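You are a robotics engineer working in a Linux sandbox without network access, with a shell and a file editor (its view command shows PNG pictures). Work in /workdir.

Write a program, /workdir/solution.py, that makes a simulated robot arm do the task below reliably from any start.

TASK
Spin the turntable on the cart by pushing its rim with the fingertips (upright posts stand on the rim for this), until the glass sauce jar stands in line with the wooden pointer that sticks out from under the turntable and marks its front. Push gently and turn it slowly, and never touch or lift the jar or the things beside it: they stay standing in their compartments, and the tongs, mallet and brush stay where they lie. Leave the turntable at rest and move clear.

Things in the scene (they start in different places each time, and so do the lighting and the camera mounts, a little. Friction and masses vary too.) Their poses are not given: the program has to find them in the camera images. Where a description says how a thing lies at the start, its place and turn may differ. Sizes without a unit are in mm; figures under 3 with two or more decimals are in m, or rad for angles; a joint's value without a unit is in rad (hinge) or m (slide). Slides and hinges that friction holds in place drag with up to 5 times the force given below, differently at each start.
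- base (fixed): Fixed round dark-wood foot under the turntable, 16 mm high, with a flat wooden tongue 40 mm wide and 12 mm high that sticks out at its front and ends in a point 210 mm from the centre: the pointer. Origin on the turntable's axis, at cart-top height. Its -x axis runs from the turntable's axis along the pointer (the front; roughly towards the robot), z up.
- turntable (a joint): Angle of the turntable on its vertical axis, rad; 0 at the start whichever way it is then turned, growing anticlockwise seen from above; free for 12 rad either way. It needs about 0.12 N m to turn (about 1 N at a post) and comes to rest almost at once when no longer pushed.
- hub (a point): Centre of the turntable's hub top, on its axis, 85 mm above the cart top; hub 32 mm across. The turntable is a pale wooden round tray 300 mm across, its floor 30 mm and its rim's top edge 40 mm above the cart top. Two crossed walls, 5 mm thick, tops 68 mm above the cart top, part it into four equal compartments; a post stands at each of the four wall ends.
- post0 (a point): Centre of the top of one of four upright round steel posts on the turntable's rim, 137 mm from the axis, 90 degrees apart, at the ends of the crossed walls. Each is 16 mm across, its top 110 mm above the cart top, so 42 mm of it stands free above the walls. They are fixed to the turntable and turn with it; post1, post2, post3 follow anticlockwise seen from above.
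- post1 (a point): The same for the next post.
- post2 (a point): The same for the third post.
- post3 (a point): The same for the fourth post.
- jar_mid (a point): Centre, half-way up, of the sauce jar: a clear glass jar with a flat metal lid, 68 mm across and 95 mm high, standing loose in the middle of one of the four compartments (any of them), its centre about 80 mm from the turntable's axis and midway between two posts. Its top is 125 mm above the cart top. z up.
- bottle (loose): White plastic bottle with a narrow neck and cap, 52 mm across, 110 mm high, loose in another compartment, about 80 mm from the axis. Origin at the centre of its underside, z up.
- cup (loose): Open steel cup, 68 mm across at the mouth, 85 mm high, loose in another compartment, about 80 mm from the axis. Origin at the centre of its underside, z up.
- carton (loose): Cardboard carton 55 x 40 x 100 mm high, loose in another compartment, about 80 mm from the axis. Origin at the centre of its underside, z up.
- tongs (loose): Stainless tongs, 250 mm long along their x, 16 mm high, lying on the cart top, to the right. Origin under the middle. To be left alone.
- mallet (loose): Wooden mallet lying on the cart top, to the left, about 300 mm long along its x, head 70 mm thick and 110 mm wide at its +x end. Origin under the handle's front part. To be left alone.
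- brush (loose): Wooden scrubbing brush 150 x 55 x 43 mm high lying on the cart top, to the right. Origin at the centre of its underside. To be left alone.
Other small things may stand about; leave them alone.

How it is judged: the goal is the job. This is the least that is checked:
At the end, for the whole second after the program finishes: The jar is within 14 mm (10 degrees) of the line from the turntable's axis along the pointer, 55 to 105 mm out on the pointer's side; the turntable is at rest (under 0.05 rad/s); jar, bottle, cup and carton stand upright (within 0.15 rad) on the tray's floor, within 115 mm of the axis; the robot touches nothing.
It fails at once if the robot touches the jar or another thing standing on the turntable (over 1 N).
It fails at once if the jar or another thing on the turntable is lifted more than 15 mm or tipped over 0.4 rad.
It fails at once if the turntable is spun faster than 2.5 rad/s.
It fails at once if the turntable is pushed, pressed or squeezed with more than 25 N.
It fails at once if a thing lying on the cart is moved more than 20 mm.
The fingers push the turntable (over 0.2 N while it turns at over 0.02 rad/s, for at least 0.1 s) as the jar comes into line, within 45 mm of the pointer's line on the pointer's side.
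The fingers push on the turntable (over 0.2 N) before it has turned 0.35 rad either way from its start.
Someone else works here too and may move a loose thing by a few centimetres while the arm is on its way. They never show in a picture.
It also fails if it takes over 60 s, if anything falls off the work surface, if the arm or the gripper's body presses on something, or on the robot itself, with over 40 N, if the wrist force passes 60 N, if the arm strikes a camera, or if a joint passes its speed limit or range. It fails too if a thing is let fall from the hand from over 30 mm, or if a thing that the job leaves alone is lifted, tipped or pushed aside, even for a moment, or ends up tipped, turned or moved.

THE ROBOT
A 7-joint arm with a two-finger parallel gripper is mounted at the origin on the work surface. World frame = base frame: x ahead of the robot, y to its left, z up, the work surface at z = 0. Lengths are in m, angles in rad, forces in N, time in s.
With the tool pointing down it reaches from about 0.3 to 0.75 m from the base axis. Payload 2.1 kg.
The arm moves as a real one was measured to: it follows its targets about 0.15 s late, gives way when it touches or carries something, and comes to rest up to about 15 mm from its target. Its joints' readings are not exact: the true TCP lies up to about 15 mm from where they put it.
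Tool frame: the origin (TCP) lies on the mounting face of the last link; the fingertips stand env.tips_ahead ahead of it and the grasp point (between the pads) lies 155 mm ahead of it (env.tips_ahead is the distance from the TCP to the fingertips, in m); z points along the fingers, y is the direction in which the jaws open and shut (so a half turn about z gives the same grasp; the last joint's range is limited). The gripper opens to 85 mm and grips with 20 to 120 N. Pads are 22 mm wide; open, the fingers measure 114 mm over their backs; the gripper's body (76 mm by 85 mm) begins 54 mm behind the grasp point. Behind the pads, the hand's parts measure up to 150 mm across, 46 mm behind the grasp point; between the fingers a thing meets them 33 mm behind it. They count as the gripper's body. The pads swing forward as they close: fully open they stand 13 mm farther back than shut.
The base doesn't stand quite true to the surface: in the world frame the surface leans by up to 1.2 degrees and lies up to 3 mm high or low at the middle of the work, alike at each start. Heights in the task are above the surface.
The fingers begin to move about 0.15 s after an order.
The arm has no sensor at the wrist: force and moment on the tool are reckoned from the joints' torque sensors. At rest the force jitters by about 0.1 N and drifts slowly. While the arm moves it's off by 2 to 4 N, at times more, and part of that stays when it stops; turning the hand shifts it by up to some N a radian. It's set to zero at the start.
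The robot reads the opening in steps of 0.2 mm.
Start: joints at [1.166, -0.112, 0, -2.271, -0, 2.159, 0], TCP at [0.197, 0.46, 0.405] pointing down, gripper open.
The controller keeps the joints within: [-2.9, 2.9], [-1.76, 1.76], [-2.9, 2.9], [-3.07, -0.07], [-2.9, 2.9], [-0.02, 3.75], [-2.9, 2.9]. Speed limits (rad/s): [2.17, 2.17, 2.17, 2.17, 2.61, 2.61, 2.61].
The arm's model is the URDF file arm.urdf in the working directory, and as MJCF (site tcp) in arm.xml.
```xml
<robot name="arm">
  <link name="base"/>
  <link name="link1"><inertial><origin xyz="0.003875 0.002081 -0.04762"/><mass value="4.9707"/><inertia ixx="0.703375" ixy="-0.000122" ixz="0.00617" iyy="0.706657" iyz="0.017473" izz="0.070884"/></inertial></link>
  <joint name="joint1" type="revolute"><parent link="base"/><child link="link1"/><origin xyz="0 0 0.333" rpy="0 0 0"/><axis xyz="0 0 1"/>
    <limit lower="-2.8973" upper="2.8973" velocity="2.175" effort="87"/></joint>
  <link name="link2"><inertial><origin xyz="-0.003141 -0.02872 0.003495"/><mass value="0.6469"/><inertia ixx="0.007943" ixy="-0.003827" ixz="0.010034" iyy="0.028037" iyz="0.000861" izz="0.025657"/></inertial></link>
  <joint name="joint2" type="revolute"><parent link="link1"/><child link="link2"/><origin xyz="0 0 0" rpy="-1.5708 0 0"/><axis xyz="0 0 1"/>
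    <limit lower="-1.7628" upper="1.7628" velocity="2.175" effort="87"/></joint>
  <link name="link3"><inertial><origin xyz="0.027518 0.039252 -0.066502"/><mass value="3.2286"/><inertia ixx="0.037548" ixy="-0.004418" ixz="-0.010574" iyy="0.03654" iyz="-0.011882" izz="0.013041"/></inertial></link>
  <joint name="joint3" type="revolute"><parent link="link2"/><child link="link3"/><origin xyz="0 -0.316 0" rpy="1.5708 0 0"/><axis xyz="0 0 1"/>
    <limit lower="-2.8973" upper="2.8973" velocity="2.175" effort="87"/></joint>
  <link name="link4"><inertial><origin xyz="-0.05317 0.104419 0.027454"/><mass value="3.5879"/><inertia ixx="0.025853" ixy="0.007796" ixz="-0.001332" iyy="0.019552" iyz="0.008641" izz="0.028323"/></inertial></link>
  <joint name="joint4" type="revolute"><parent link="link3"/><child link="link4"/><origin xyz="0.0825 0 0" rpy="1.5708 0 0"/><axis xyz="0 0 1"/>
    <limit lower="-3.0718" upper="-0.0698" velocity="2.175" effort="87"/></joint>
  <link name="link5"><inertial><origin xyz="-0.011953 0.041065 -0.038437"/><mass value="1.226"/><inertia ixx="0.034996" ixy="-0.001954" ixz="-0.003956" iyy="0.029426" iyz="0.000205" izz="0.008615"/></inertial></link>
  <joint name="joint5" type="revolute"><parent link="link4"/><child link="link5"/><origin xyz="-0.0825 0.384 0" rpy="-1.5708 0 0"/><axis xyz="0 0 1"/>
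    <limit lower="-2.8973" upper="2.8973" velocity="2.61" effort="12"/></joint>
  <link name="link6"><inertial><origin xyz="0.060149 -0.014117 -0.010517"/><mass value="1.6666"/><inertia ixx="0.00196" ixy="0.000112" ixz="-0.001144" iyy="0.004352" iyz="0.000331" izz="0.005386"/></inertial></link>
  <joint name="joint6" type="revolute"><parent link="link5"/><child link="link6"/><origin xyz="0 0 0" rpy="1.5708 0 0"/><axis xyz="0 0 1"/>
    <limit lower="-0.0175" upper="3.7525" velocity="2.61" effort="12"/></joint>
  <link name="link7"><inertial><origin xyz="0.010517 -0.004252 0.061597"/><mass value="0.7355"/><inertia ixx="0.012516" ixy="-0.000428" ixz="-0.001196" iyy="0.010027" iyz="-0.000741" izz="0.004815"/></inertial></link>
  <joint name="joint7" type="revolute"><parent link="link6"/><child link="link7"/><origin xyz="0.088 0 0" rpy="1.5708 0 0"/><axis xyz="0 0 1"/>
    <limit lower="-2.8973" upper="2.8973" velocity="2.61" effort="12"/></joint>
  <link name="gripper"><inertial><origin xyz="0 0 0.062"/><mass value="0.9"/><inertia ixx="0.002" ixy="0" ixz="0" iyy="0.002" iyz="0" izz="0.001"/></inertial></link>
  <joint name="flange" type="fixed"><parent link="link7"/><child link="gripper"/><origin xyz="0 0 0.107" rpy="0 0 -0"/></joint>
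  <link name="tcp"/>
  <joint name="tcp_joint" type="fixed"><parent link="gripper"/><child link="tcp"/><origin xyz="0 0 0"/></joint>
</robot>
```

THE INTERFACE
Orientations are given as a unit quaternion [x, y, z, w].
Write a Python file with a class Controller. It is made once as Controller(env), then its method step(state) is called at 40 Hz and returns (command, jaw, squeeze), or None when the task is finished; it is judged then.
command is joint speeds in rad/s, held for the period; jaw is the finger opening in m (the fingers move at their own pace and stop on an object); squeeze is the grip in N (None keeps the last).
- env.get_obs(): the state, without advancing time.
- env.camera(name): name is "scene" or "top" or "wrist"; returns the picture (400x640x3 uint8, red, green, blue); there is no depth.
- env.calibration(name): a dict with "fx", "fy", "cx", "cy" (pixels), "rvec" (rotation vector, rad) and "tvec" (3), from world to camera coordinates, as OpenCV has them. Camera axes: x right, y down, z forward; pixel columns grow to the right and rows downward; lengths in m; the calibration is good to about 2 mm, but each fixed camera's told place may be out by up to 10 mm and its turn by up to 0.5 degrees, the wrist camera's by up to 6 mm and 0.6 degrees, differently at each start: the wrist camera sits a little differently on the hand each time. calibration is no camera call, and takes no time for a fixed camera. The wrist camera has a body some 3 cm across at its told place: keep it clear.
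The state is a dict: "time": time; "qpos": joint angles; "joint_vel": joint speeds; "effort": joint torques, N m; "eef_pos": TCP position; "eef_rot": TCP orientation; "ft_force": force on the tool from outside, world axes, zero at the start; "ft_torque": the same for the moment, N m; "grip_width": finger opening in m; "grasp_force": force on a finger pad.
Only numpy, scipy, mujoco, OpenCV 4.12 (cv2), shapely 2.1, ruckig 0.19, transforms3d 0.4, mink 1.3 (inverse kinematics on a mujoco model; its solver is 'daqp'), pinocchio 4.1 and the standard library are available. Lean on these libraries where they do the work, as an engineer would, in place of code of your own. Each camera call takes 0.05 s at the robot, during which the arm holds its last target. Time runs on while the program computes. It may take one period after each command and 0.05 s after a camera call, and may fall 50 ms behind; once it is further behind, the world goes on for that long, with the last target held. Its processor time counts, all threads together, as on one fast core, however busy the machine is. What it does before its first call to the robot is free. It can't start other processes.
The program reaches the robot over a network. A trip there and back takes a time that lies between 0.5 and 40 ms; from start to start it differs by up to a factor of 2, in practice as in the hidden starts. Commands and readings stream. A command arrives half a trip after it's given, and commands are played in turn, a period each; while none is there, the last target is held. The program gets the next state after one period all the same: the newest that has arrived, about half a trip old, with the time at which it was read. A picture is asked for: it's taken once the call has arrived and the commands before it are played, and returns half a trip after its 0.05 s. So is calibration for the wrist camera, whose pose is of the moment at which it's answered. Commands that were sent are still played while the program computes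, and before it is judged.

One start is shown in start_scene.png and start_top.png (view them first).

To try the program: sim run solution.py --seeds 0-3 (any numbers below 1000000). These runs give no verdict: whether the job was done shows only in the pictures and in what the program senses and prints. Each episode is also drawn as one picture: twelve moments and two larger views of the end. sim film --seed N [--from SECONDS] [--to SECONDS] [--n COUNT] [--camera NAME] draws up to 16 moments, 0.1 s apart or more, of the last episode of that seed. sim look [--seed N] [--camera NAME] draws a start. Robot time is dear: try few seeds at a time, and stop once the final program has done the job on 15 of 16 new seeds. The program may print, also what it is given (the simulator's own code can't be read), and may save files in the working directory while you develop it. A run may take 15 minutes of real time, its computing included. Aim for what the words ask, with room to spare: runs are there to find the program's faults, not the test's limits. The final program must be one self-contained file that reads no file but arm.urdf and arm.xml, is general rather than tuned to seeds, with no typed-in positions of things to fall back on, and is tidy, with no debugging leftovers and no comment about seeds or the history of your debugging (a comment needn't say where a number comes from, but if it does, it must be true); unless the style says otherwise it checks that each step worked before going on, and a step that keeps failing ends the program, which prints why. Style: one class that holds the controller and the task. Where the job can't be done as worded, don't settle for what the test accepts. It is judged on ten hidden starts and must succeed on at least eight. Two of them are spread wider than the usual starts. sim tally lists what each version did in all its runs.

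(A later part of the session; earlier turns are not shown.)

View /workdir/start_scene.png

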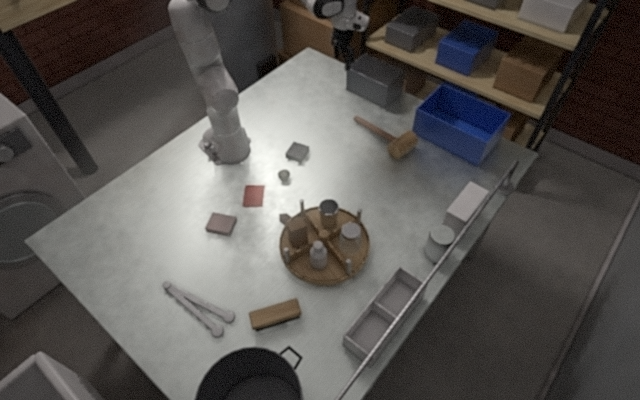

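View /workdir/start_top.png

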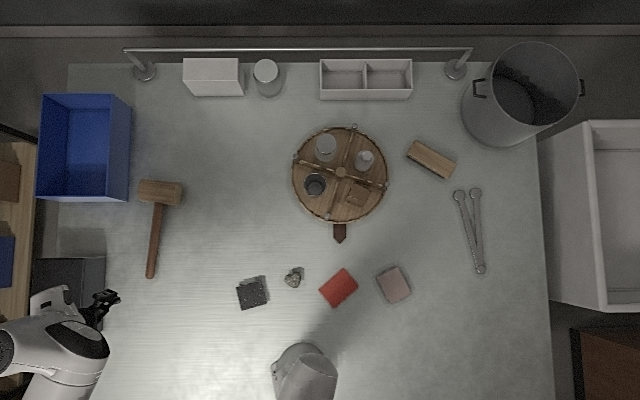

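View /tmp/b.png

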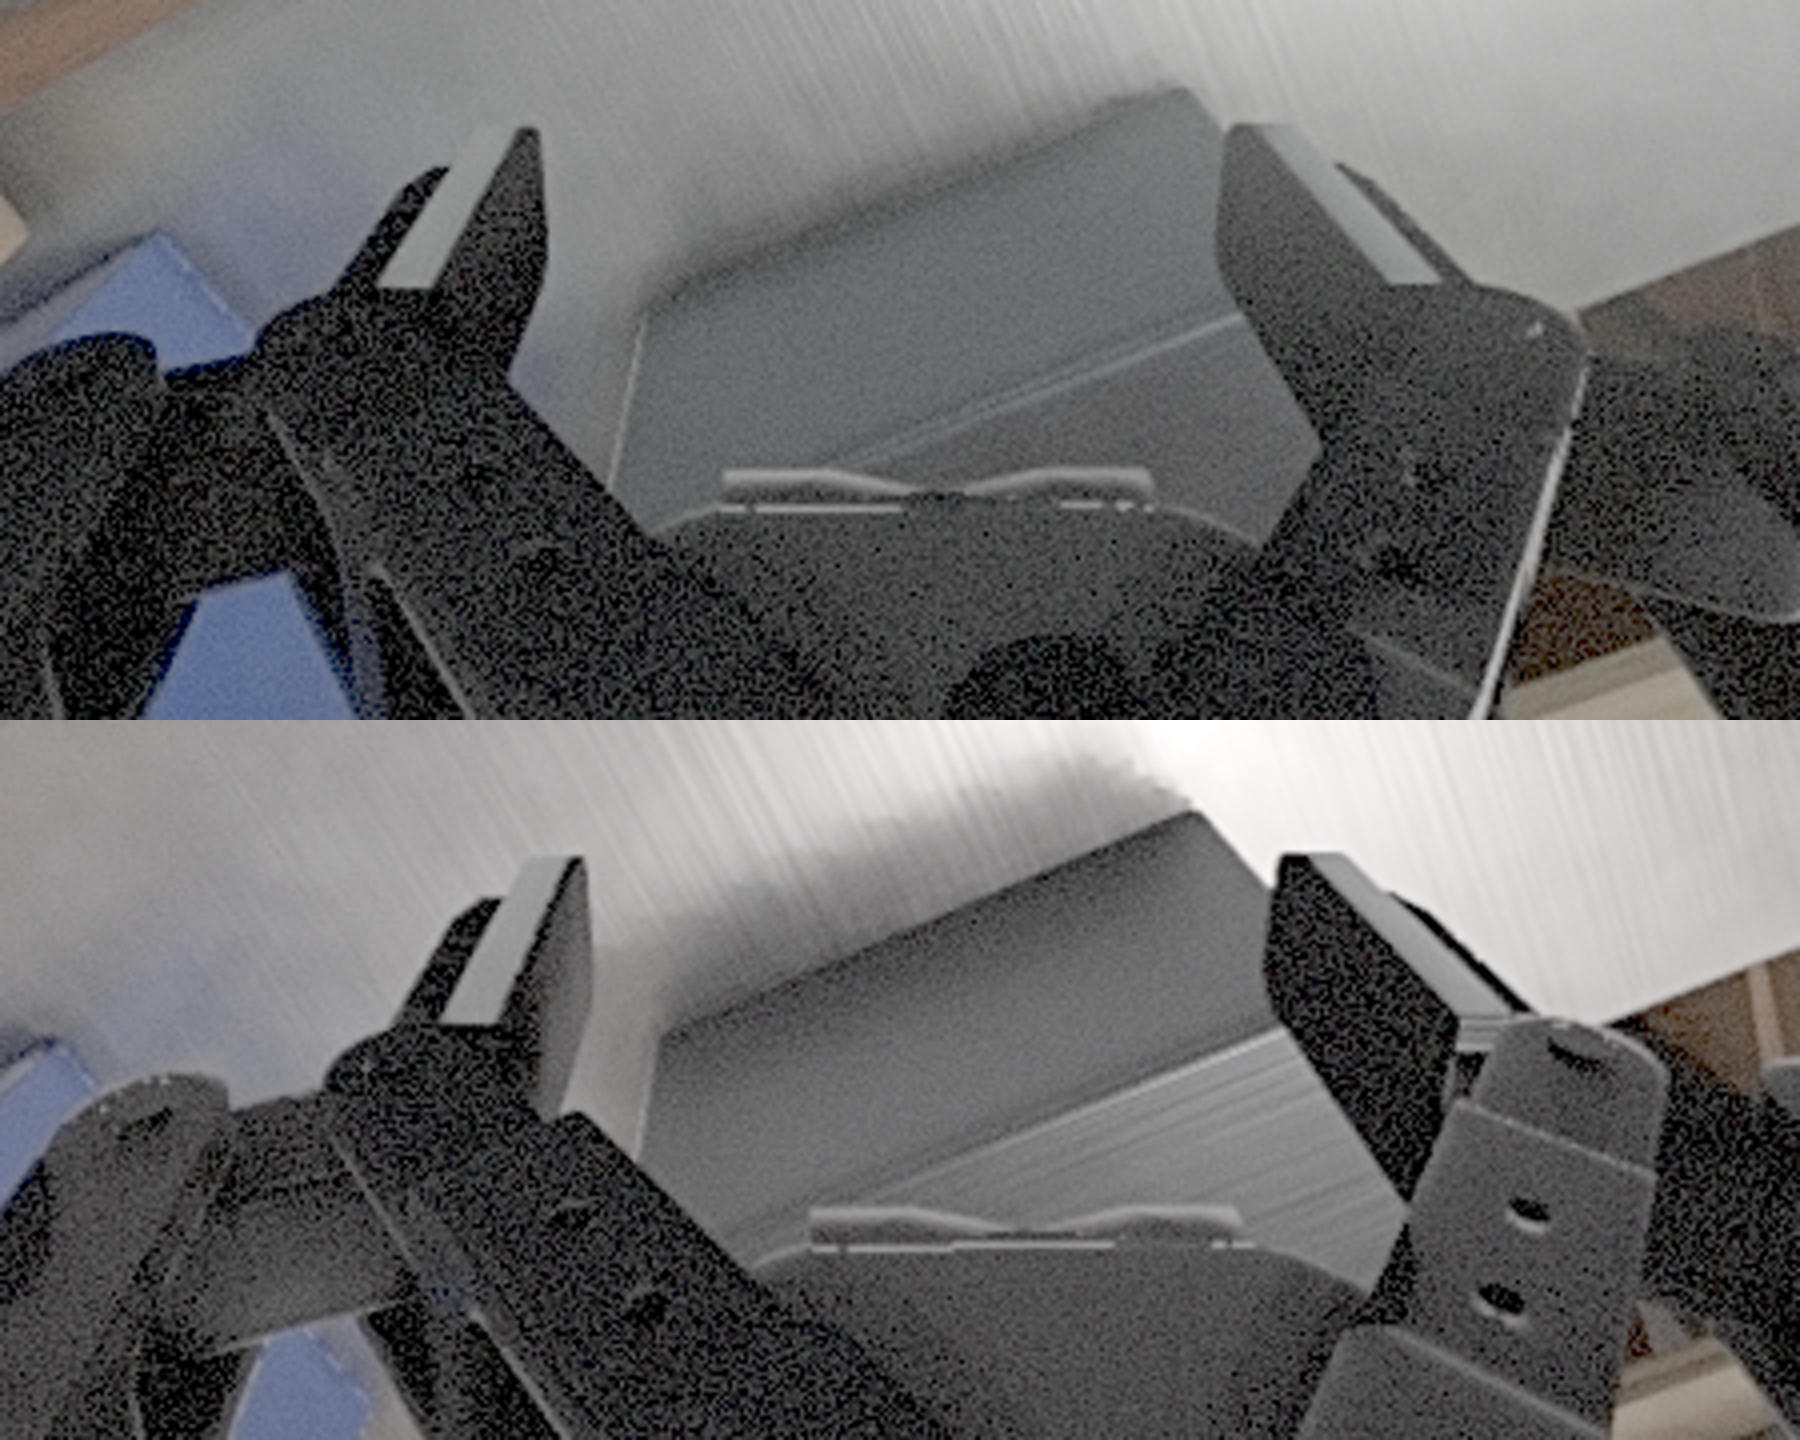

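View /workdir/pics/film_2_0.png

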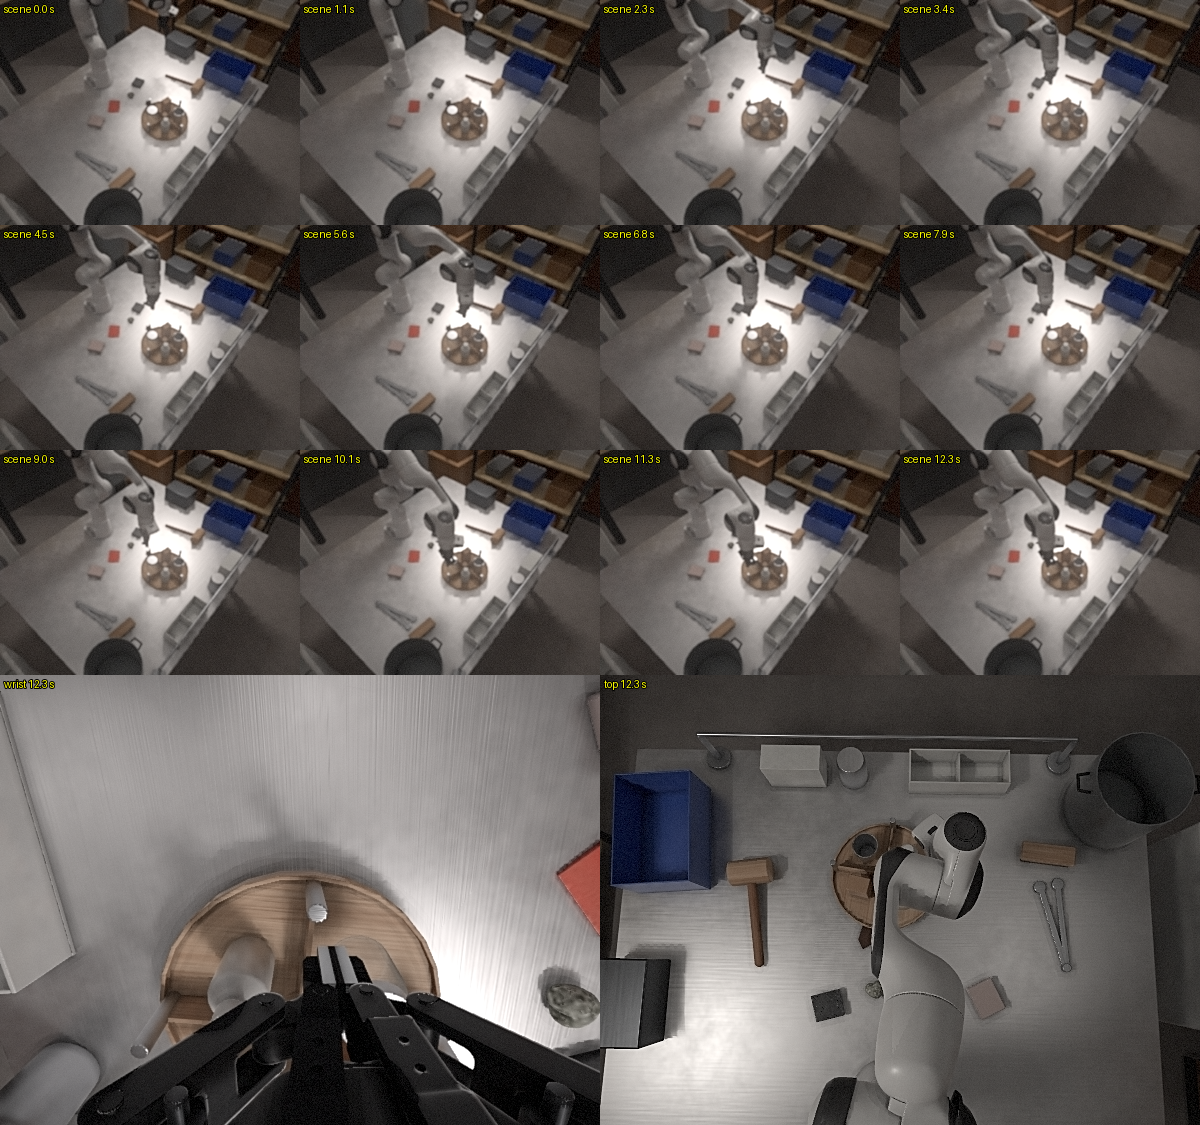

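```bash
cd /workdir; cat > solution.py <<'E'
"""Turn the turntable until the sauce jar stands in line with the pointer.

The top camera finds the tray roughly. The wrist camera then looks down on it and
outlines of the tray, the pointer and the things on the tray are fitted to the picture.
The half-open fingers are lowered on either side of a post, without gripping it, and
one pad pushes the post along its circle. Looking and pushing alternate until the jar
is seen to be in line.

A hand pose is [x, y, z, yaw, tilt]: the point between the fingertips, the heading of
the tool's x axis, and the lean of the fingers from straight down towards that heading.
A tray pose is [x, y, z, roll, pitch, turn]: the foot of its axis, the lean of the axis,
and the heading of one post. Lengths are in m, angles in rad.
"""
from collections import deque
from itertools import permutations
from types import SimpleNamespace

import cv2
import mink
import mujoco
import numpy as np
from ruckig import InputParameter, Ruckig, Synchronization, Trajectory
from scipy.optimize import minimize
from scipy.spatial.transform import Rotation

# Turntable; heights are above the cart top.
RIM_RADIUS, RIM_TOP = 0.150, 0.040
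HUB_RADIUS, HUB_TOP = 0.016, 0.085
WALL_HALF, WALL_TOP = 0.0025, 0.068
POST_CIRCLE, POST_RADIUS, POST_TOP = 0.137, 0.008, 0.110
POINTER_HALF, POINTER_SHOULDER, POINTER_TIP, POINTER_TOP = 0.020, 0.190, 0.210, 0.012
QUARTERS = np.arange(4) * np.pi / 2

# Things on the tray: height of the top, half size of the top, and radius of the widest part.
THING_CIRCLE = 0.080
THINGS = {
    "jar": (0.125, (0.0325,), 0.034),
    "cup": (0.115, (0.034,), 0.034),
    "bottle": (0.140, (0.014,), 0.026),
    "carton": (0.130, (0.0275, 0.020), 0.034),
}

# Gripper.
JAW_OPEN, JAW_PUSH, SQUEEZE = 0.085, 0.044, 20.0
PAD_HALF_WIDTH, PAD_LENGTH, PAD_RUBBER, PAD_THICKNESS = 0.011, 0.0375, 0.0012, 0.0067
FINGER_THICKNESS = 0.0145
TIP_RETREAT_OPEN, TIP_RETREAT_PUSH = 0.013, 0.003

# Servo.
PERIOD, LAG_PERIODS = 0.025, 7
GAIN_P, GAIN_I, TRIM_LIMIT = 0.8, 5.0, 0.07
JOINT_SPEED_CAP, JOINT_MARGIN = 1.7, 0.1

# Task.
LOOK_HEIGHT, LOOK_AHEAD, LOOK_TILT = 0.31, 0.025, -0.14
PUSH_HEIGHT, PUSH_TILT = 0.086, 0.26
HOVER_LIFT, TRAVEL_LIFT = 0.045, 0.100
TURN_SPEED, TURN_ACCELERATION = 0.35, 0.5
SECTOR = np.radians(100)
IN_LINE = np.radians(3)
MIN_CLEARANCE, GOOD_CLEARANCE = 0.008, 0.020
FORCE_LIMIT = 14.0
TIME_LIMIT, STROKE_OVERHEAD = 58.0, 12.0
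TRIES = 3


class Controller:
    def __init__(self, env):
        self.env = env
        model = mujoco.MjModel.from_xml_path("arm.xml")
        self.joint_range = model.jnt_range.copy()
        self.arm = mink.Configuration(model)
        self.reach_task = mink.FrameTask("tcp", "site", position_cost=1.0, orientation_cost=0.5)
        self.elbow_task = mink.PostureTask(model, cost=[0, 0, 0.02, 0, 0, 0, 0])
        self.elbow_task.set_target(np.zeros(7))
        self.tip_offset = env.tips_ahead - TIP_RETREAT_PUSH
        self.mount_error = np.zeros(3)
        self.jaw = JAW_OPEN
        self.job = self._run()

    def step(self, state):
        self.state = state
        speeds = next(self.job, None)
        return None if speeds is None else (speeds, self.jaw, SQUEEZE)

    # ------------------------------------------------------------------ task

    def _run(self):
        self._start_servo()
        try:
            yield from self._align_jar()
        except RuntimeError as reason:
            print(f"Stopped: {reason}")
        yield from self._wait(0.3)

    def _align_jar(self):
        centre = yield from self._retry(self._find_tray)
        setbacks, previous = 0, np.inf
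        while True:
            self.jaw = JAW_OPEN
            yield from self._travel([centre[0] + LOOK_AHEAD, centre[1], LOOK_HEIGHT, 0, LOOK_TILT])
            yield from self._wait(0.5)
            scene = yield from self._retry(self._survey, centre)
            centre = scene.tray[:3]
            print(f"{self.state['time']:.1f} s: the jar is {np.degrees(scene.error):+.1f} deg from the pointer")
            if abs(scene.error) < IN_LINE:
                print("Done: the jar is in line and the hand is clear.")
                return
            setbacks += abs(scene.error) > previous - IN_LINE / 2
            if setbacks >= TRIES:
                raise RuntimeError("pushing does not bring the jar closer to the pointer")
            previous = abs(scene.error)
            post, turn = self._plan_stroke(scene)
            if self.state["time"] + STROKE_OVERHEAD + abs(turn) / TURN_SPEED > TIME_LIMIT:
                raise RuntimeError("no time is left for another push")
            yield from self._stroke(scene.tray, post, turn)

    def _retry(self, look, *args):
        """Repeat a camera step until it succeeds; pass its failure on if it never does."""
        for _ in range(TRIES - 1):
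            try:
                return look(*args)
            except RuntimeError as reason:
                print(f"Looking again: {reason}")
            yield from self._wait(0.2)
        return look(*args)

    def _plan_stroke(self, scene):
        """Choose a post (its angle on the tray) and how far to push it."""
        to_robot = np.arctan2(-scene.tray[1], -scene.tray[0])
        turns = [scene.error]
        if abs(scene.error) > np.radians(170):
            turns.append(scene.error - np.copysign(2 * np.pi, scene.error))
        options = []
        for post in QUARTERS:
            start = self._wrap(scene.tray[5] + post - to_robot)
            room = self._clearance(scene.things, post)
            if room < MIN_CLEARANCE:
                continue
            for wanted in turns:
                turn = np.clip(start + wanted, -SECTOR, SECTOR) - start
                if turn * wanted <= 0 or abs(turn) > abs(wanted) + IN_LINE:
                    continue
                turn = np.clip(turn, -abs(wanted), abs(wanted))
                cost = (3 * abs(wanted - turn) + abs(start + turn / 2) + 10 * max(0, abs(start) - SECTOR)
                        + 300 * max(0, GOOD_CLEARANCE - room))
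                options.append((cost, post, turn))
        for _, post, turn in sorted(options):
            poses = [self._post_pose(scene.tray, post + part * turn, lift=lift)
                     for part in np.linspace(0, 1, 5) for lift in (0, TRAVEL_LIFT)]
            if self._reachable(poses):
                return post, turn
        raise RuntimeError("no post can be reached with room for the fingers")

    def _clearance(self, things, post):
        """Gap, seen from above, between the fingers astride a post and the nearest thing."""
        inner_edge = POST_CIRCLE - PAD_HALF_WIDTH - 0.004
        half_span = JAW_PUSH - POST_RADIUS + FINGER_THICKNESS
        gaps = []
        for name, place in things.items():
            out, across = self._spin(place, -post)[:2]
            gaps.append(np.hypot(max(inner_edge - out, 0), max(abs(across) - half_span, 0)) - THINGS[name][2])
        return min(gaps)

    def _post_pose(self, tray, angle, ahead=0.0, lift=0.0):
        """Hand pose astride a post at this angle on the tray, leaning out and away from the things.

        ahead shifts the hand anticlockwise along the rim, lift draws it back along the fingers.
        """
        out = POST_CIRCLE - (POST_TOP - PUSH_HEIGHT) / 2 * np.tan(PUSH_TILT) + lift * np.sin(PUSH_TILT)
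        tip = self._to_world(tray, self._spin([out, ahead, PUSH_HEIGHT + lift * np.cos(PUSH_TILT)], angle))
        return np.r_[tip, self._wrap(tray[5] + angle + np.pi), PUSH_TILT]

    def _stroke(self, tray, post, turn):
        """Straddle a post, push it through the turn, and lift the hand off again."""
        self.jaw = JAW_PUSH
        yield from self._travel(self._post_pose(tray, post, lift=TRAVEL_LIFT))
        yield from self._travel(self._post_pose(tray, post, lift=HOVER_LIFT), speed=0.12)
        yield from self._settle()
        try:
            tray = yield from self._retry(self._refit_at_post, tray, post)
            yield from self._travel(self._post_pose(tray, post, lift=HOVER_LIFT), speed=0.06)
            yield from self._settle()
            yield from self._travel(self._post_pose(tray, post), speed=0.06, guarded=True)
            slack = np.copysign(self.state["grip_width"] / 2 - POST_RADIUS, turn)
            yield from self._travel(self._post_pose(tray, post, slack), speed=0.025, guarded=True)
            yield from self._follow(lambda part: self._post_pose(tray, post + part * turn, slack),
                                    TURN_SPEED / abs(turn), TURN_ACCELERATION / abs(turn), guarded=True)
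            yield from self._wait(0.5)
            yield from self._travel(self._post_pose(tray, post + turn), speed=0.06)
        except RuntimeError as reason:
            print(f"Push broken off: {reason}")
        lift = max(0.0, (PUSH_HEIGHT + TRAVEL_LIFT + tray[2] - self.pose[2]) / np.cos(PUSH_TILT))
        yield from self._travel(self.pose - np.r_[lift * self._hand_rotation(self.pose)[:, 2], 0, 0], speed=0.15)

    # ------------------------------------------------------------------ motion

    def _start_servo(self):
        self.joints = np.array(self.state["qpos"], dtype=float)
        self.sent = self.joints.copy()
        self.trim = np.zeros(7)
        self.history = deque([self.joints] * (LAG_PERIODS + 1), maxlen=LAG_PERIODS + 1)
        self.pose = self._measured_pose()

    def _measured_pose(self):
        axes = Rotation.from_quat(self.state["eef_rot"]).as_matrix()
        tip = self.state["eef_pos"] + self.tip_offset * axes[:, 2]
        return np.r_[tip, np.arctan2(axes[1, 0], axes[0, 0]), np.arcsin(axes[2, 0])]

    @staticmethod
    def _hand_rotation(pose):
        return Rotation.from_euler("ZYX", [pose[3], -pose[4], np.pi]).as_matrix()

    def _solve(self, pose, joints, rounds=2):
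        """Joint angles for a hand pose, and the size of what is left unreached."""
        axes = self._hand_rotation(pose)
        self.reach_task.set_target(mink.SE3.from_rotation_and_translation(
            mink.SO3.from_matrix(axes), pose[:3] - self.tip_offset * axes[:, 2]))
        self.arm.update(joints)
        for _ in range(rounds):
            change = mink.solve_ik(self.arm, [self.reach_task, self.elbow_task], 1.0, "daqp", damping=1e-4)
            self.arm.integrate_inplace(change / max(1.0, np.abs(change).max() / 0.4), 1.0)
        return self.arm.q, np.linalg.norm(self.reach_task.compute_error(self.arm))

    def _reachable(self, poses):
        joints = self.joints
        for pose in poses:
            joints, miss = self._solve(pose, joints, rounds=10)
            margin = np.minimum(joints - self.joint_range[:, 0], self.joint_range[:, 1] - joints).min()
            if miss > 0.002 or margin < JOINT_MARGIN:
                return False
        return True

    def _servo(self):
        """Joint speeds for one period: the planned joints plus a PI trim against joint friction."""
        self.history.append(self.joints)
        error = self.history[0] - self.state["qpos"]
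        self.trim = np.clip(self.trim + GAIN_I * PERIOD * error, -TRIM_LIMIT, TRIM_LIMIT)
        target = np.clip(self.joints + GAIN_P * error + self.trim, *self.joint_range.T)
        speeds = np.clip((target - self.sent) / PERIOD, -JOINT_SPEED_CAP, JOINT_SPEED_CAP)
        self.sent = self.sent + speeds * PERIOD
        return speeds

    def _wait(self, seconds):
        for _ in range(round(seconds / PERIOD)):
            yield self._servo()

    def _settle(self):
        """Wait until the fingertips rest where they were sent."""
        for _ in range(round(2.0 / PERIOD)):
            miss = np.linalg.norm(self._measured_pose()[:3] - self.pose[:3])
            if miss < 0.002 and np.abs(self.state["joint_vel"]).max() < 0.02:
                return
            yield self._servo()
        if miss > 0.005:
            raise RuntimeError(f"the hand stays {1000 * miss:.0f} mm from its target")

    def _travel(self, goal, speed=0.35, guarded=False):
        """Move the hand in a straight line."""
        start, change = self.pose, goal - self.pose
        length = max(np.linalg.norm(change[:3]), 0.25 * np.abs(change[3:]).max(), 1e-4)
        yield from self._follow(lambda part: start + part * change, speed / length, 0.7 / length, guarded)

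    def _follow(self, path, speed, acceleration, guarded):
        """Move the hand smoothly along path(0..1). A guarded move gives up on an unexpected force."""
        limits, timing = InputParameter(1), Trajectory(1)
        limits.current_position, limits.target_position = [0.0], [1.0]
        limits.max_velocity, limits.max_acceleration, limits.max_jerk = [speed], [acceleration], [6 * acceleration]
        Ruckig(1).calculate(limits, timing)
        rest_force = np.array(self.state["ft_force"])
        for time in np.arange(PERIOD, timing.duration + PERIOD, PERIOD):
            force = np.linalg.norm(self.state["ft_force"] - rest_force)
            if guarded and force > FORCE_LIMIT:
                self.joints, self.pose = np.array(self.state["qpos"]), self._measured_pose()
                self.history.extend([self.joints] * len(self.history))
                self.trim = np.zeros(7)
                raise RuntimeError(f"the hand met a force of {force:.0f} N")
            self.pose = path(timing.at_time(min(time, timing.duration))[0][0])
            self.joints, _ = self._solve(self.pose, self.joints)
            yield self._servo()

    # ------------------------------------------------------------------ geometry

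    @staticmethod
    def _wrap(angle):
        return (angle + np.pi) % (2 * np.pi) - np.pi

    @staticmethod
    def _spin(points, angle):
        """Points turned about the z axis; the angle broadcasts against the points."""
        x, y, z = np.moveaxis(np.asarray(points), -1, 0)
        cos, sin = np.cos(angle), np.sin(angle)
        return np.stack(np.broadcast_arrays(cos * x - sin * y, sin * x + cos * y, z), axis=-1)

    @staticmethod
    def _to_world(tray, points):
        return points @ Rotation.from_euler("XYZ", tray[3:]).as_matrix().T + tray[:3]

    @staticmethod
    def _grid(*axes):
        return np.stack(np.meshgrid(*axes, indexing="ij"), axis=-1).reshape(-1, len(axes))

    @staticmethod
    def _ring(radius, height, count, gap=0.0012):
        """A level circle as an outline: pairs of points just inside and just outside, shape (n, 2, 3)."""
        angle = np.linspace(0, 2 * np.pi, count, endpoint=False)[:, None]
        radii = radius + np.array([-gap, gap])
        return np.stack([radii * np.cos(angle), radii * np.sin(angle), np.full((count, 2), height)], axis=-1)

    @staticmethod
    def _sides(corners, height, count, gap=0.0012):
        """The sides of a level, anticlockwise chain of corners as an outline."""
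        pairs = []
        for first, second in zip(np.array(corners[:-1]), np.array(corners[1:])):
            along = second - first
            outward = np.array([along[1], -along[0]]) * gap / np.linalg.norm(along)
            points = first + np.linspace(0.08, 0.92, count)[:, None] * along
            pairs.append(np.stack([points - outward, points + outward], axis=1))
        pairs = np.concatenate(pairs)
        return np.concatenate([pairs, np.full((len(pairs), 2, 1), height)], axis=-1)

    # ------------------------------------------------------------------ vision

    def _picture(self, camera):
        """A picture as two layers, log brightness and woodenness (red over blue), with its camera."""
        rgb = cv2.GaussianBlur(self.env.camera(camera).astype(np.float32), (0, 0), 0.8)
        calibration = self.env.calibration(camera)
        grey = rgb.mean(axis=2) + 12
        wood = (rgb[..., 0] - rgb[..., 2]) / grey
        axes = Rotation.from_rotvec(calibration["rvec"]).as_matrix()
        return SimpleNamespace(
            layers=np.dstack([np.log(grey), wood - np.percentile(wood[::4, ::4], 30)]).astype(np.float32),
            axes=axes, origin=np.array(calibration["tvec"], dtype=float),
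            focal=np.array([calibration["fx"], calibration["fy"]]),
            middle=np.array([calibration["cx"], calibration["cy"]]))

    def _sample(self, view, points):
        """Both layers at the pixels of world points."""
        local = points.reshape(-1, 3) @ view.axes.T + view.origin
        pixels = (local[:, :2] / local[:, 2:] * view.focal + view.middle).astype(np.float32)
        values = cv2.remap(view.layers, pixels.reshape(len(points), -1, 2), None,
                           cv2.INTER_LINEAR, borderMode=cv2.BORDER_REPLICATE)
        return values.reshape(*points.shape[:-1], 2)

    def _edge(self, view, outline, expect=None):
        """Mean edge strength along world outlines.

        expect weighs the layers' steps from outside to inside; without it any step counts.
        """
        values = self._sample(view, outline)
        step = values[..., 0, :] - values[..., 1, :]
        size = np.hypot(step[..., 0], step[..., 1]) if expect is None else np.maximum(step @ expect, 0)
        return np.log1p((size / 0.06) ** 2).mean(axis=-1)

    @staticmethod
    def _polish(score, start, scale):
        """The local maximum of a score near start, and its height."""
        simplex = np.vstack([np.zeros(len(scale)), np.eye(len(scale))])
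        result = minimize(lambda x: -score(start + x * scale), simplex[0], method="Nelder-Mead",
                          options={"initial_simplex": simplex, "xatol": 0.05, "fatol": 1e-3, "maxfev": 400})
        return start + result.x * scale, -result.fun

    def _find_tray(self):
        """Rough place of the tray: the wooden disc of its size in the top camera's picture."""
        view = self._picture("top")
        cell = 0.005
        xs, ys = np.arange(0.1, 1.0, cell), np.arange(-0.6, 0.6, cell)
        floor = self._grid(xs, ys, [RIM_TOP]).reshape(len(xs), len(ys), 3)
        wooden = (self._sample(view, floor)[..., 1] > 0.17).astype(np.float32)
        offsets = np.arange(-36, 37) * cell
        radius = np.hypot(*np.meshgrid(offsets, offsets))
        inside = (radius > RIM_RADIUS - 0.04) & (radius < RIM_RADIUS)
        outside = (radius > RIM_RADIUS) & (radius < RIM_RADIUS + 0.03)
        match = cv2.filter2D(wooden, -1, inside / inside.sum() - outside / outside.sum())
        row, column = np.unravel_index(match.argmax(), match.shape)
        if match.max() < 0.4:
            raise RuntimeError("the top camera does not show the turntable")
        return np.array([xs[row], ys[column], 0.0])

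    def _calibrate_mount(self, view):
        """Shift of the wrist camera on the hand, from the pale flanks of the open pads in its picture."""
        state = self.env.get_obs()
        tip = self.env.tips_ahead - TIP_RETREAT_OPEN
        root = tip - PAD_LENGTH
        near, far = state["grip_width"] / 2 + np.array([PAD_RUBBER, PAD_THICKNESS])
        flank = self._sides([(far, tip), (near, tip), (near, root), (far, root), (far, tip)],
                            -PAD_HALF_WIDTH, 8, gap=0.0006)[..., [2, 0, 1]]
        flanks = np.concatenate([flank, flank * [1, -1, 1]])
        flanks = flanks @ Rotation.from_quat(state["eef_rot"]).as_matrix().T + state["eef_pos"]

        def score(shift):
            return self._edge(view, flanks + (shift @ view.axes)[..., None, None, :], expect=(0.5, 0))

        across = np.arange(-0.009, 0.0091, 0.00075)
        shifts = self._grid(across, across, np.arange(-0.0075, 0.0076, 0.0015))
        shift, strength = self._polish(score, shifts[score(shifts).argmax()], np.full(3, 0.0007))
        if strength < 1.0:
            raise RuntimeError("the wrist camera does not show the pads")
        return shift

    def _survey(self, centre):
        """Tray pose, places of the things on it, and the turn that brings the jar into line."""
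        view = self._picture("wrist")
        self.mount_error = self._calibrate_mount(view)
        view.origin += self.mount_error
        tray = self._fit_tray(view, centre)
        pointer = self._fit_pointer(view, tray)
        things = self._fit_things(view, tray)
        error = self._wrap(pointer - np.arctan2(things["jar"][1], things["jar"][0]))
        return SimpleNamespace(tray=tray, things=things, error=error)

    def _tray_outlines(self):
        """Outlines of the rim, the four post tops, and the tops of the walls and the hub."""
        post = self._ring(POST_RADIUS, POST_TOP, 16) + [POST_CIRCLE, 0, 0]
        wall = np.concatenate([self._sides([(0.025, -WALL_HALF), (0.12, -WALL_HALF)], WALL_TOP, 8),
                               self._sides([(0.12, WALL_HALF), (0.025, WALL_HALF)], WALL_TOP, 8)])
        walls = np.concatenate([*self._spin(wall, QUARTERS[:, None, None]), self._ring(HUB_RADIUS, HUB_TOP, 24)])
        return self._ring(RIM_RADIUS, RIM_TOP, 96), self._spin(post, QUARTERS[:, None, None]), walls

    def _fit_tray(self, view, centre):
        rim, posts, walls = self._tray_outlines()
        across = np.arange(-0.04, 0.041, 0.004)
        places = centre + self._grid(across, across, np.arange(-0.02, 0.021, 0.01))
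        wide_rim = self._ring(RIM_RADIUS, RIM_TOP, 48, gap=0.004)
        place = places[self._edge(view, wide_rim + places[:, None, None], expect=(0, 0.3)).argmax()]
        place, strength = self._polish(lambda at: self._edge(view, rim + at, expect=(0, 1)), place, np.full(3, 0.003))
        if strength < 1.0:
            raise RuntimeError("the tray's rim is not clear in the wrist picture")

        # The post tops stand well above the rim, so their shift against it gives the lean of the axis.
        def pose(lean):
            axis = Rotation.from_euler("XY", lean[:2]).apply([0, 0, RIM_TOP])
            return np.r_[place + [0, 0, RIM_TOP] - axis, lean]

        def score(tray, turns=0.0):
            return sum(self._edge(view, self._to_world(tray, self._spin(outline, turns)))
                       for outline in (posts.reshape(-1, 2, 3), walls))

        turns = np.radians(np.arange(0, 90, 0.75))
        leans = self._grid([-0.03, 0, 0.03], [-0.03, 0, 0.03], [0])
        scores = np.array([score(pose(lean), turns[:, None, None]) for lean in leans])
        best_lean, best_turn = np.unravel_index(scores.argmax(), scores.shape)
        lean, _ = self._polish(lambda lean: score(pose(lean)), leans[best_lean] + [0, 0, turns[best_turn]],
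                               np.array([0.015, 0.015, 0.01]))
        tray, _ = self._polish(lambda tray: score(tray) + self._edge(view, self._to_world(tray, rim), expect=(0, 1)),
                               pose(lean), np.array([0.001, 0.001, 0.002, 0.01, 0.01, 0.005]))
        if score(tray) < 1.5 * np.median(scores):
            raise RuntimeError("the posts are not clear in the wrist picture")
        return tray

    def _fit_pointer(self, view, tray):
        """Angle of the pointer, measured on the tray."""
        outline = self._sides([(0.165, -POINTER_HALF), (POINTER_SHOULDER, -POINTER_HALF), (POINTER_TIP, 0),
                               (POINTER_SHOULDER, POINTER_HALF), (0.165, POINTER_HALF)], POINTER_TOP, 10, gap=0.002)
        angles = np.pi - tray[5] + np.radians(np.arange(-75, 75, 0.2))
        scores = self._edge(view, self._to_world(tray, self._spin(outline, angles[:, None, None])), expect=(-0.5, 0.5))
        if scores.max() < 1.0:
            raise RuntimeError("the pointer is not clear in the wrist picture")
        return angles[scores.argmax()]

    def _fit_things(self, view, tray):
        """Place on the tray of each thing, one to a compartment."""
        homes = self._spin([THING_CIRCLE, 0, 0], QUARTERS + np.pi / 4)
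        fits = {name: [self._fit_thing(view, tray, name, home) for home in homes] for name in THINGS}
        ranking = sorted(permutations(range(4)), key=lambda order: -sum(
            fits[name][compartment][1] for name, compartment in zip(THINGS, order)))
        return {name: fits[name][compartment][0] for name, compartment in zip(THINGS, ranking[0])}

    def _fit_thing(self, view, tray, name, home):
        """Best place for a thing's top in one compartment, and how well it fits there."""
        height, size, _ = THINGS[name]
        if len(size) == 1:
            shapes = self._ring(size[0], height, 32, gap=0.0015)[None]
        else:
            corners = np.array([(1, -1), (1, 1), (-1, 1), (-1, -1), (1, -1)]) * size
            shapes = self._spin(self._sides(corners, height, 4, gap=0.0015),
                                np.radians(np.arange(0, 180, 10))[:, None, None])
        across = np.arange(-0.033, 0.034, 0.002 if len(size) == 1 else 0.003)
        places = home + self._grid(across, across, [0])
        places = places[np.linalg.norm(places - home, axis=1) < 0.035]
        scores = self._edge(view, self._to_world(tray, shapes + places[:, None, None, None]))
        place, shape = np.unravel_index(scores.argmax(), scores.shape)
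        shift, strength = self._polish(
            lambda shift: self._edge(view, self._to_world(tray, shapes[shape] + places[place] + np.r_[shift, 0])),
            np.zeros(2), np.full(2, 0.001))
        return places[place] + np.r_[shift, 0], strength

    def _refit_at_post(self, tray, post):
        """The tray pose, shifted so that it fits a close look at the post below the fingers."""
        view = self._picture("wrist")
        view.origin += self.mount_error
        top = self._to_world(tray, self._spin(self._ring(POST_RADIUS, POST_TOP, 32, 0.0008) + [POST_CIRCLE, 0, 0], post))
        across = np.arange(-0.012, 0.0121, 0.0005)
        shifts = self._grid(across, across, [0])
        scores = self._edge(view, top + shifts[:, None, None])
        if scores.max() < 1.0:
            raise RuntimeError("the post is not where it was expected")
        return tray + np.r_[shifts[scores.argmax()], 0, 0, 0]
E
cat > dev/off.py <<'E'
import sys,pickle,glob,cv2,numpy as np,time
sys.path.insert(0,'.')
import solution as S
np.set_printoptions(precision=4,suppress=True,linewidth=160)
class Env:
    tips_ahead=0.1734
    def camera(s,n): return s.r['im']
    def calibration(s,n): return s.r['cal']
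    def get_obs(s): return s.r['st']
def draw(im,view,pts,col,k):
    l=pts.mean(-2).reshape(-1,3)@view.axes.T+view.origin; p=l[:,:2]/l[:,2:]*view.focal+view.middle
    for u,v in p: cv2.circle(im,(int((u+.5)*k),int((v+.5)*k)),1,col,-1)
def overlay(c,view,im,tray,things=None,ptr=None,k=3):
    im=cv2.resize((255*(im[...,::-1]/255.)**.75).astype('u1'),None,fx=k,fy=k,interpolation=cv2.INTER_CUBIC)
    for o in c._tray_outlines(): draw(im,view,c._to_world(tray,o),(0,255,0),k)
    if ptr is not None:
        o=c._sides([(0.165,-.02),(S.POINTER_SHOULDER,-.02),(.21,0),(S.POINTER_SHOULDER,.02),(.165,.02)],.012,10)
        draw(im,view,c._to_world(tray,c._spin(o,ptr)),(0,255,255),k)
    for (n,p),col in zip((things or {}).items(),[(0,0,255),(255,0,0),(255,0,255),(255,255,0)]):
        draw(im,view,c._to_world(tray,c._ring(S.THINGS[n][1][0],S.THINGS[n][0],32)+p),col,k)
    return im
if __name__=='__main__':
    out=[]
    for f in sorted(glob.glob('data/p_*')):
        rec,log=pickle.load(open(f,'rb')); e=Env(); c=S.Controller(e)
        e.r=rec[0]; cen=c._find_tray(); print('top',cen)
        e.r=rec[2]; t=time.time(); m=c._calibrate_mount(c._picture('wrist')); print('mount',m,time.time()-t)
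        e.r=rec[7]; v=c._picture('wrist'); v.origin+=m; t=time.time()
        tray=c._fit_tray(v,cen); print(tray,time.time()-t); p=c._fit_pointer(v,tray); th=c._fit_things(v,tray); print(p,th,time.time()-t)
        out.append(overlay(c,v,e.r['im'],tray,th,p)[30:930,585:1545])
    cv2.imwrite('/tmp/a.png',np.hstack(out))
E
python dev/off.py
```

View /tmp/a.png

```text
top [0.555 0.065 0.   ]
mount [-0.0028  0.0011  0.0002] 3.05389142036438
Traceback (most recent call last):
  File "/workdir/dev/off.py", line 29, in <module>
    tray=c._fit_tray(v,cen); print(tray,time.time()-t); p=c._fit_pointer(v,tray); th=c._fit_things(v,tray); print(p,th,time.time()-t)
  File "/workdir/solution.py", line 428, in _fit_tray
    raise RuntimeError("the tray's rim is not clear in the wrist picture")
RuntimeError: the tray's rim is not clear in the wrist picture
```

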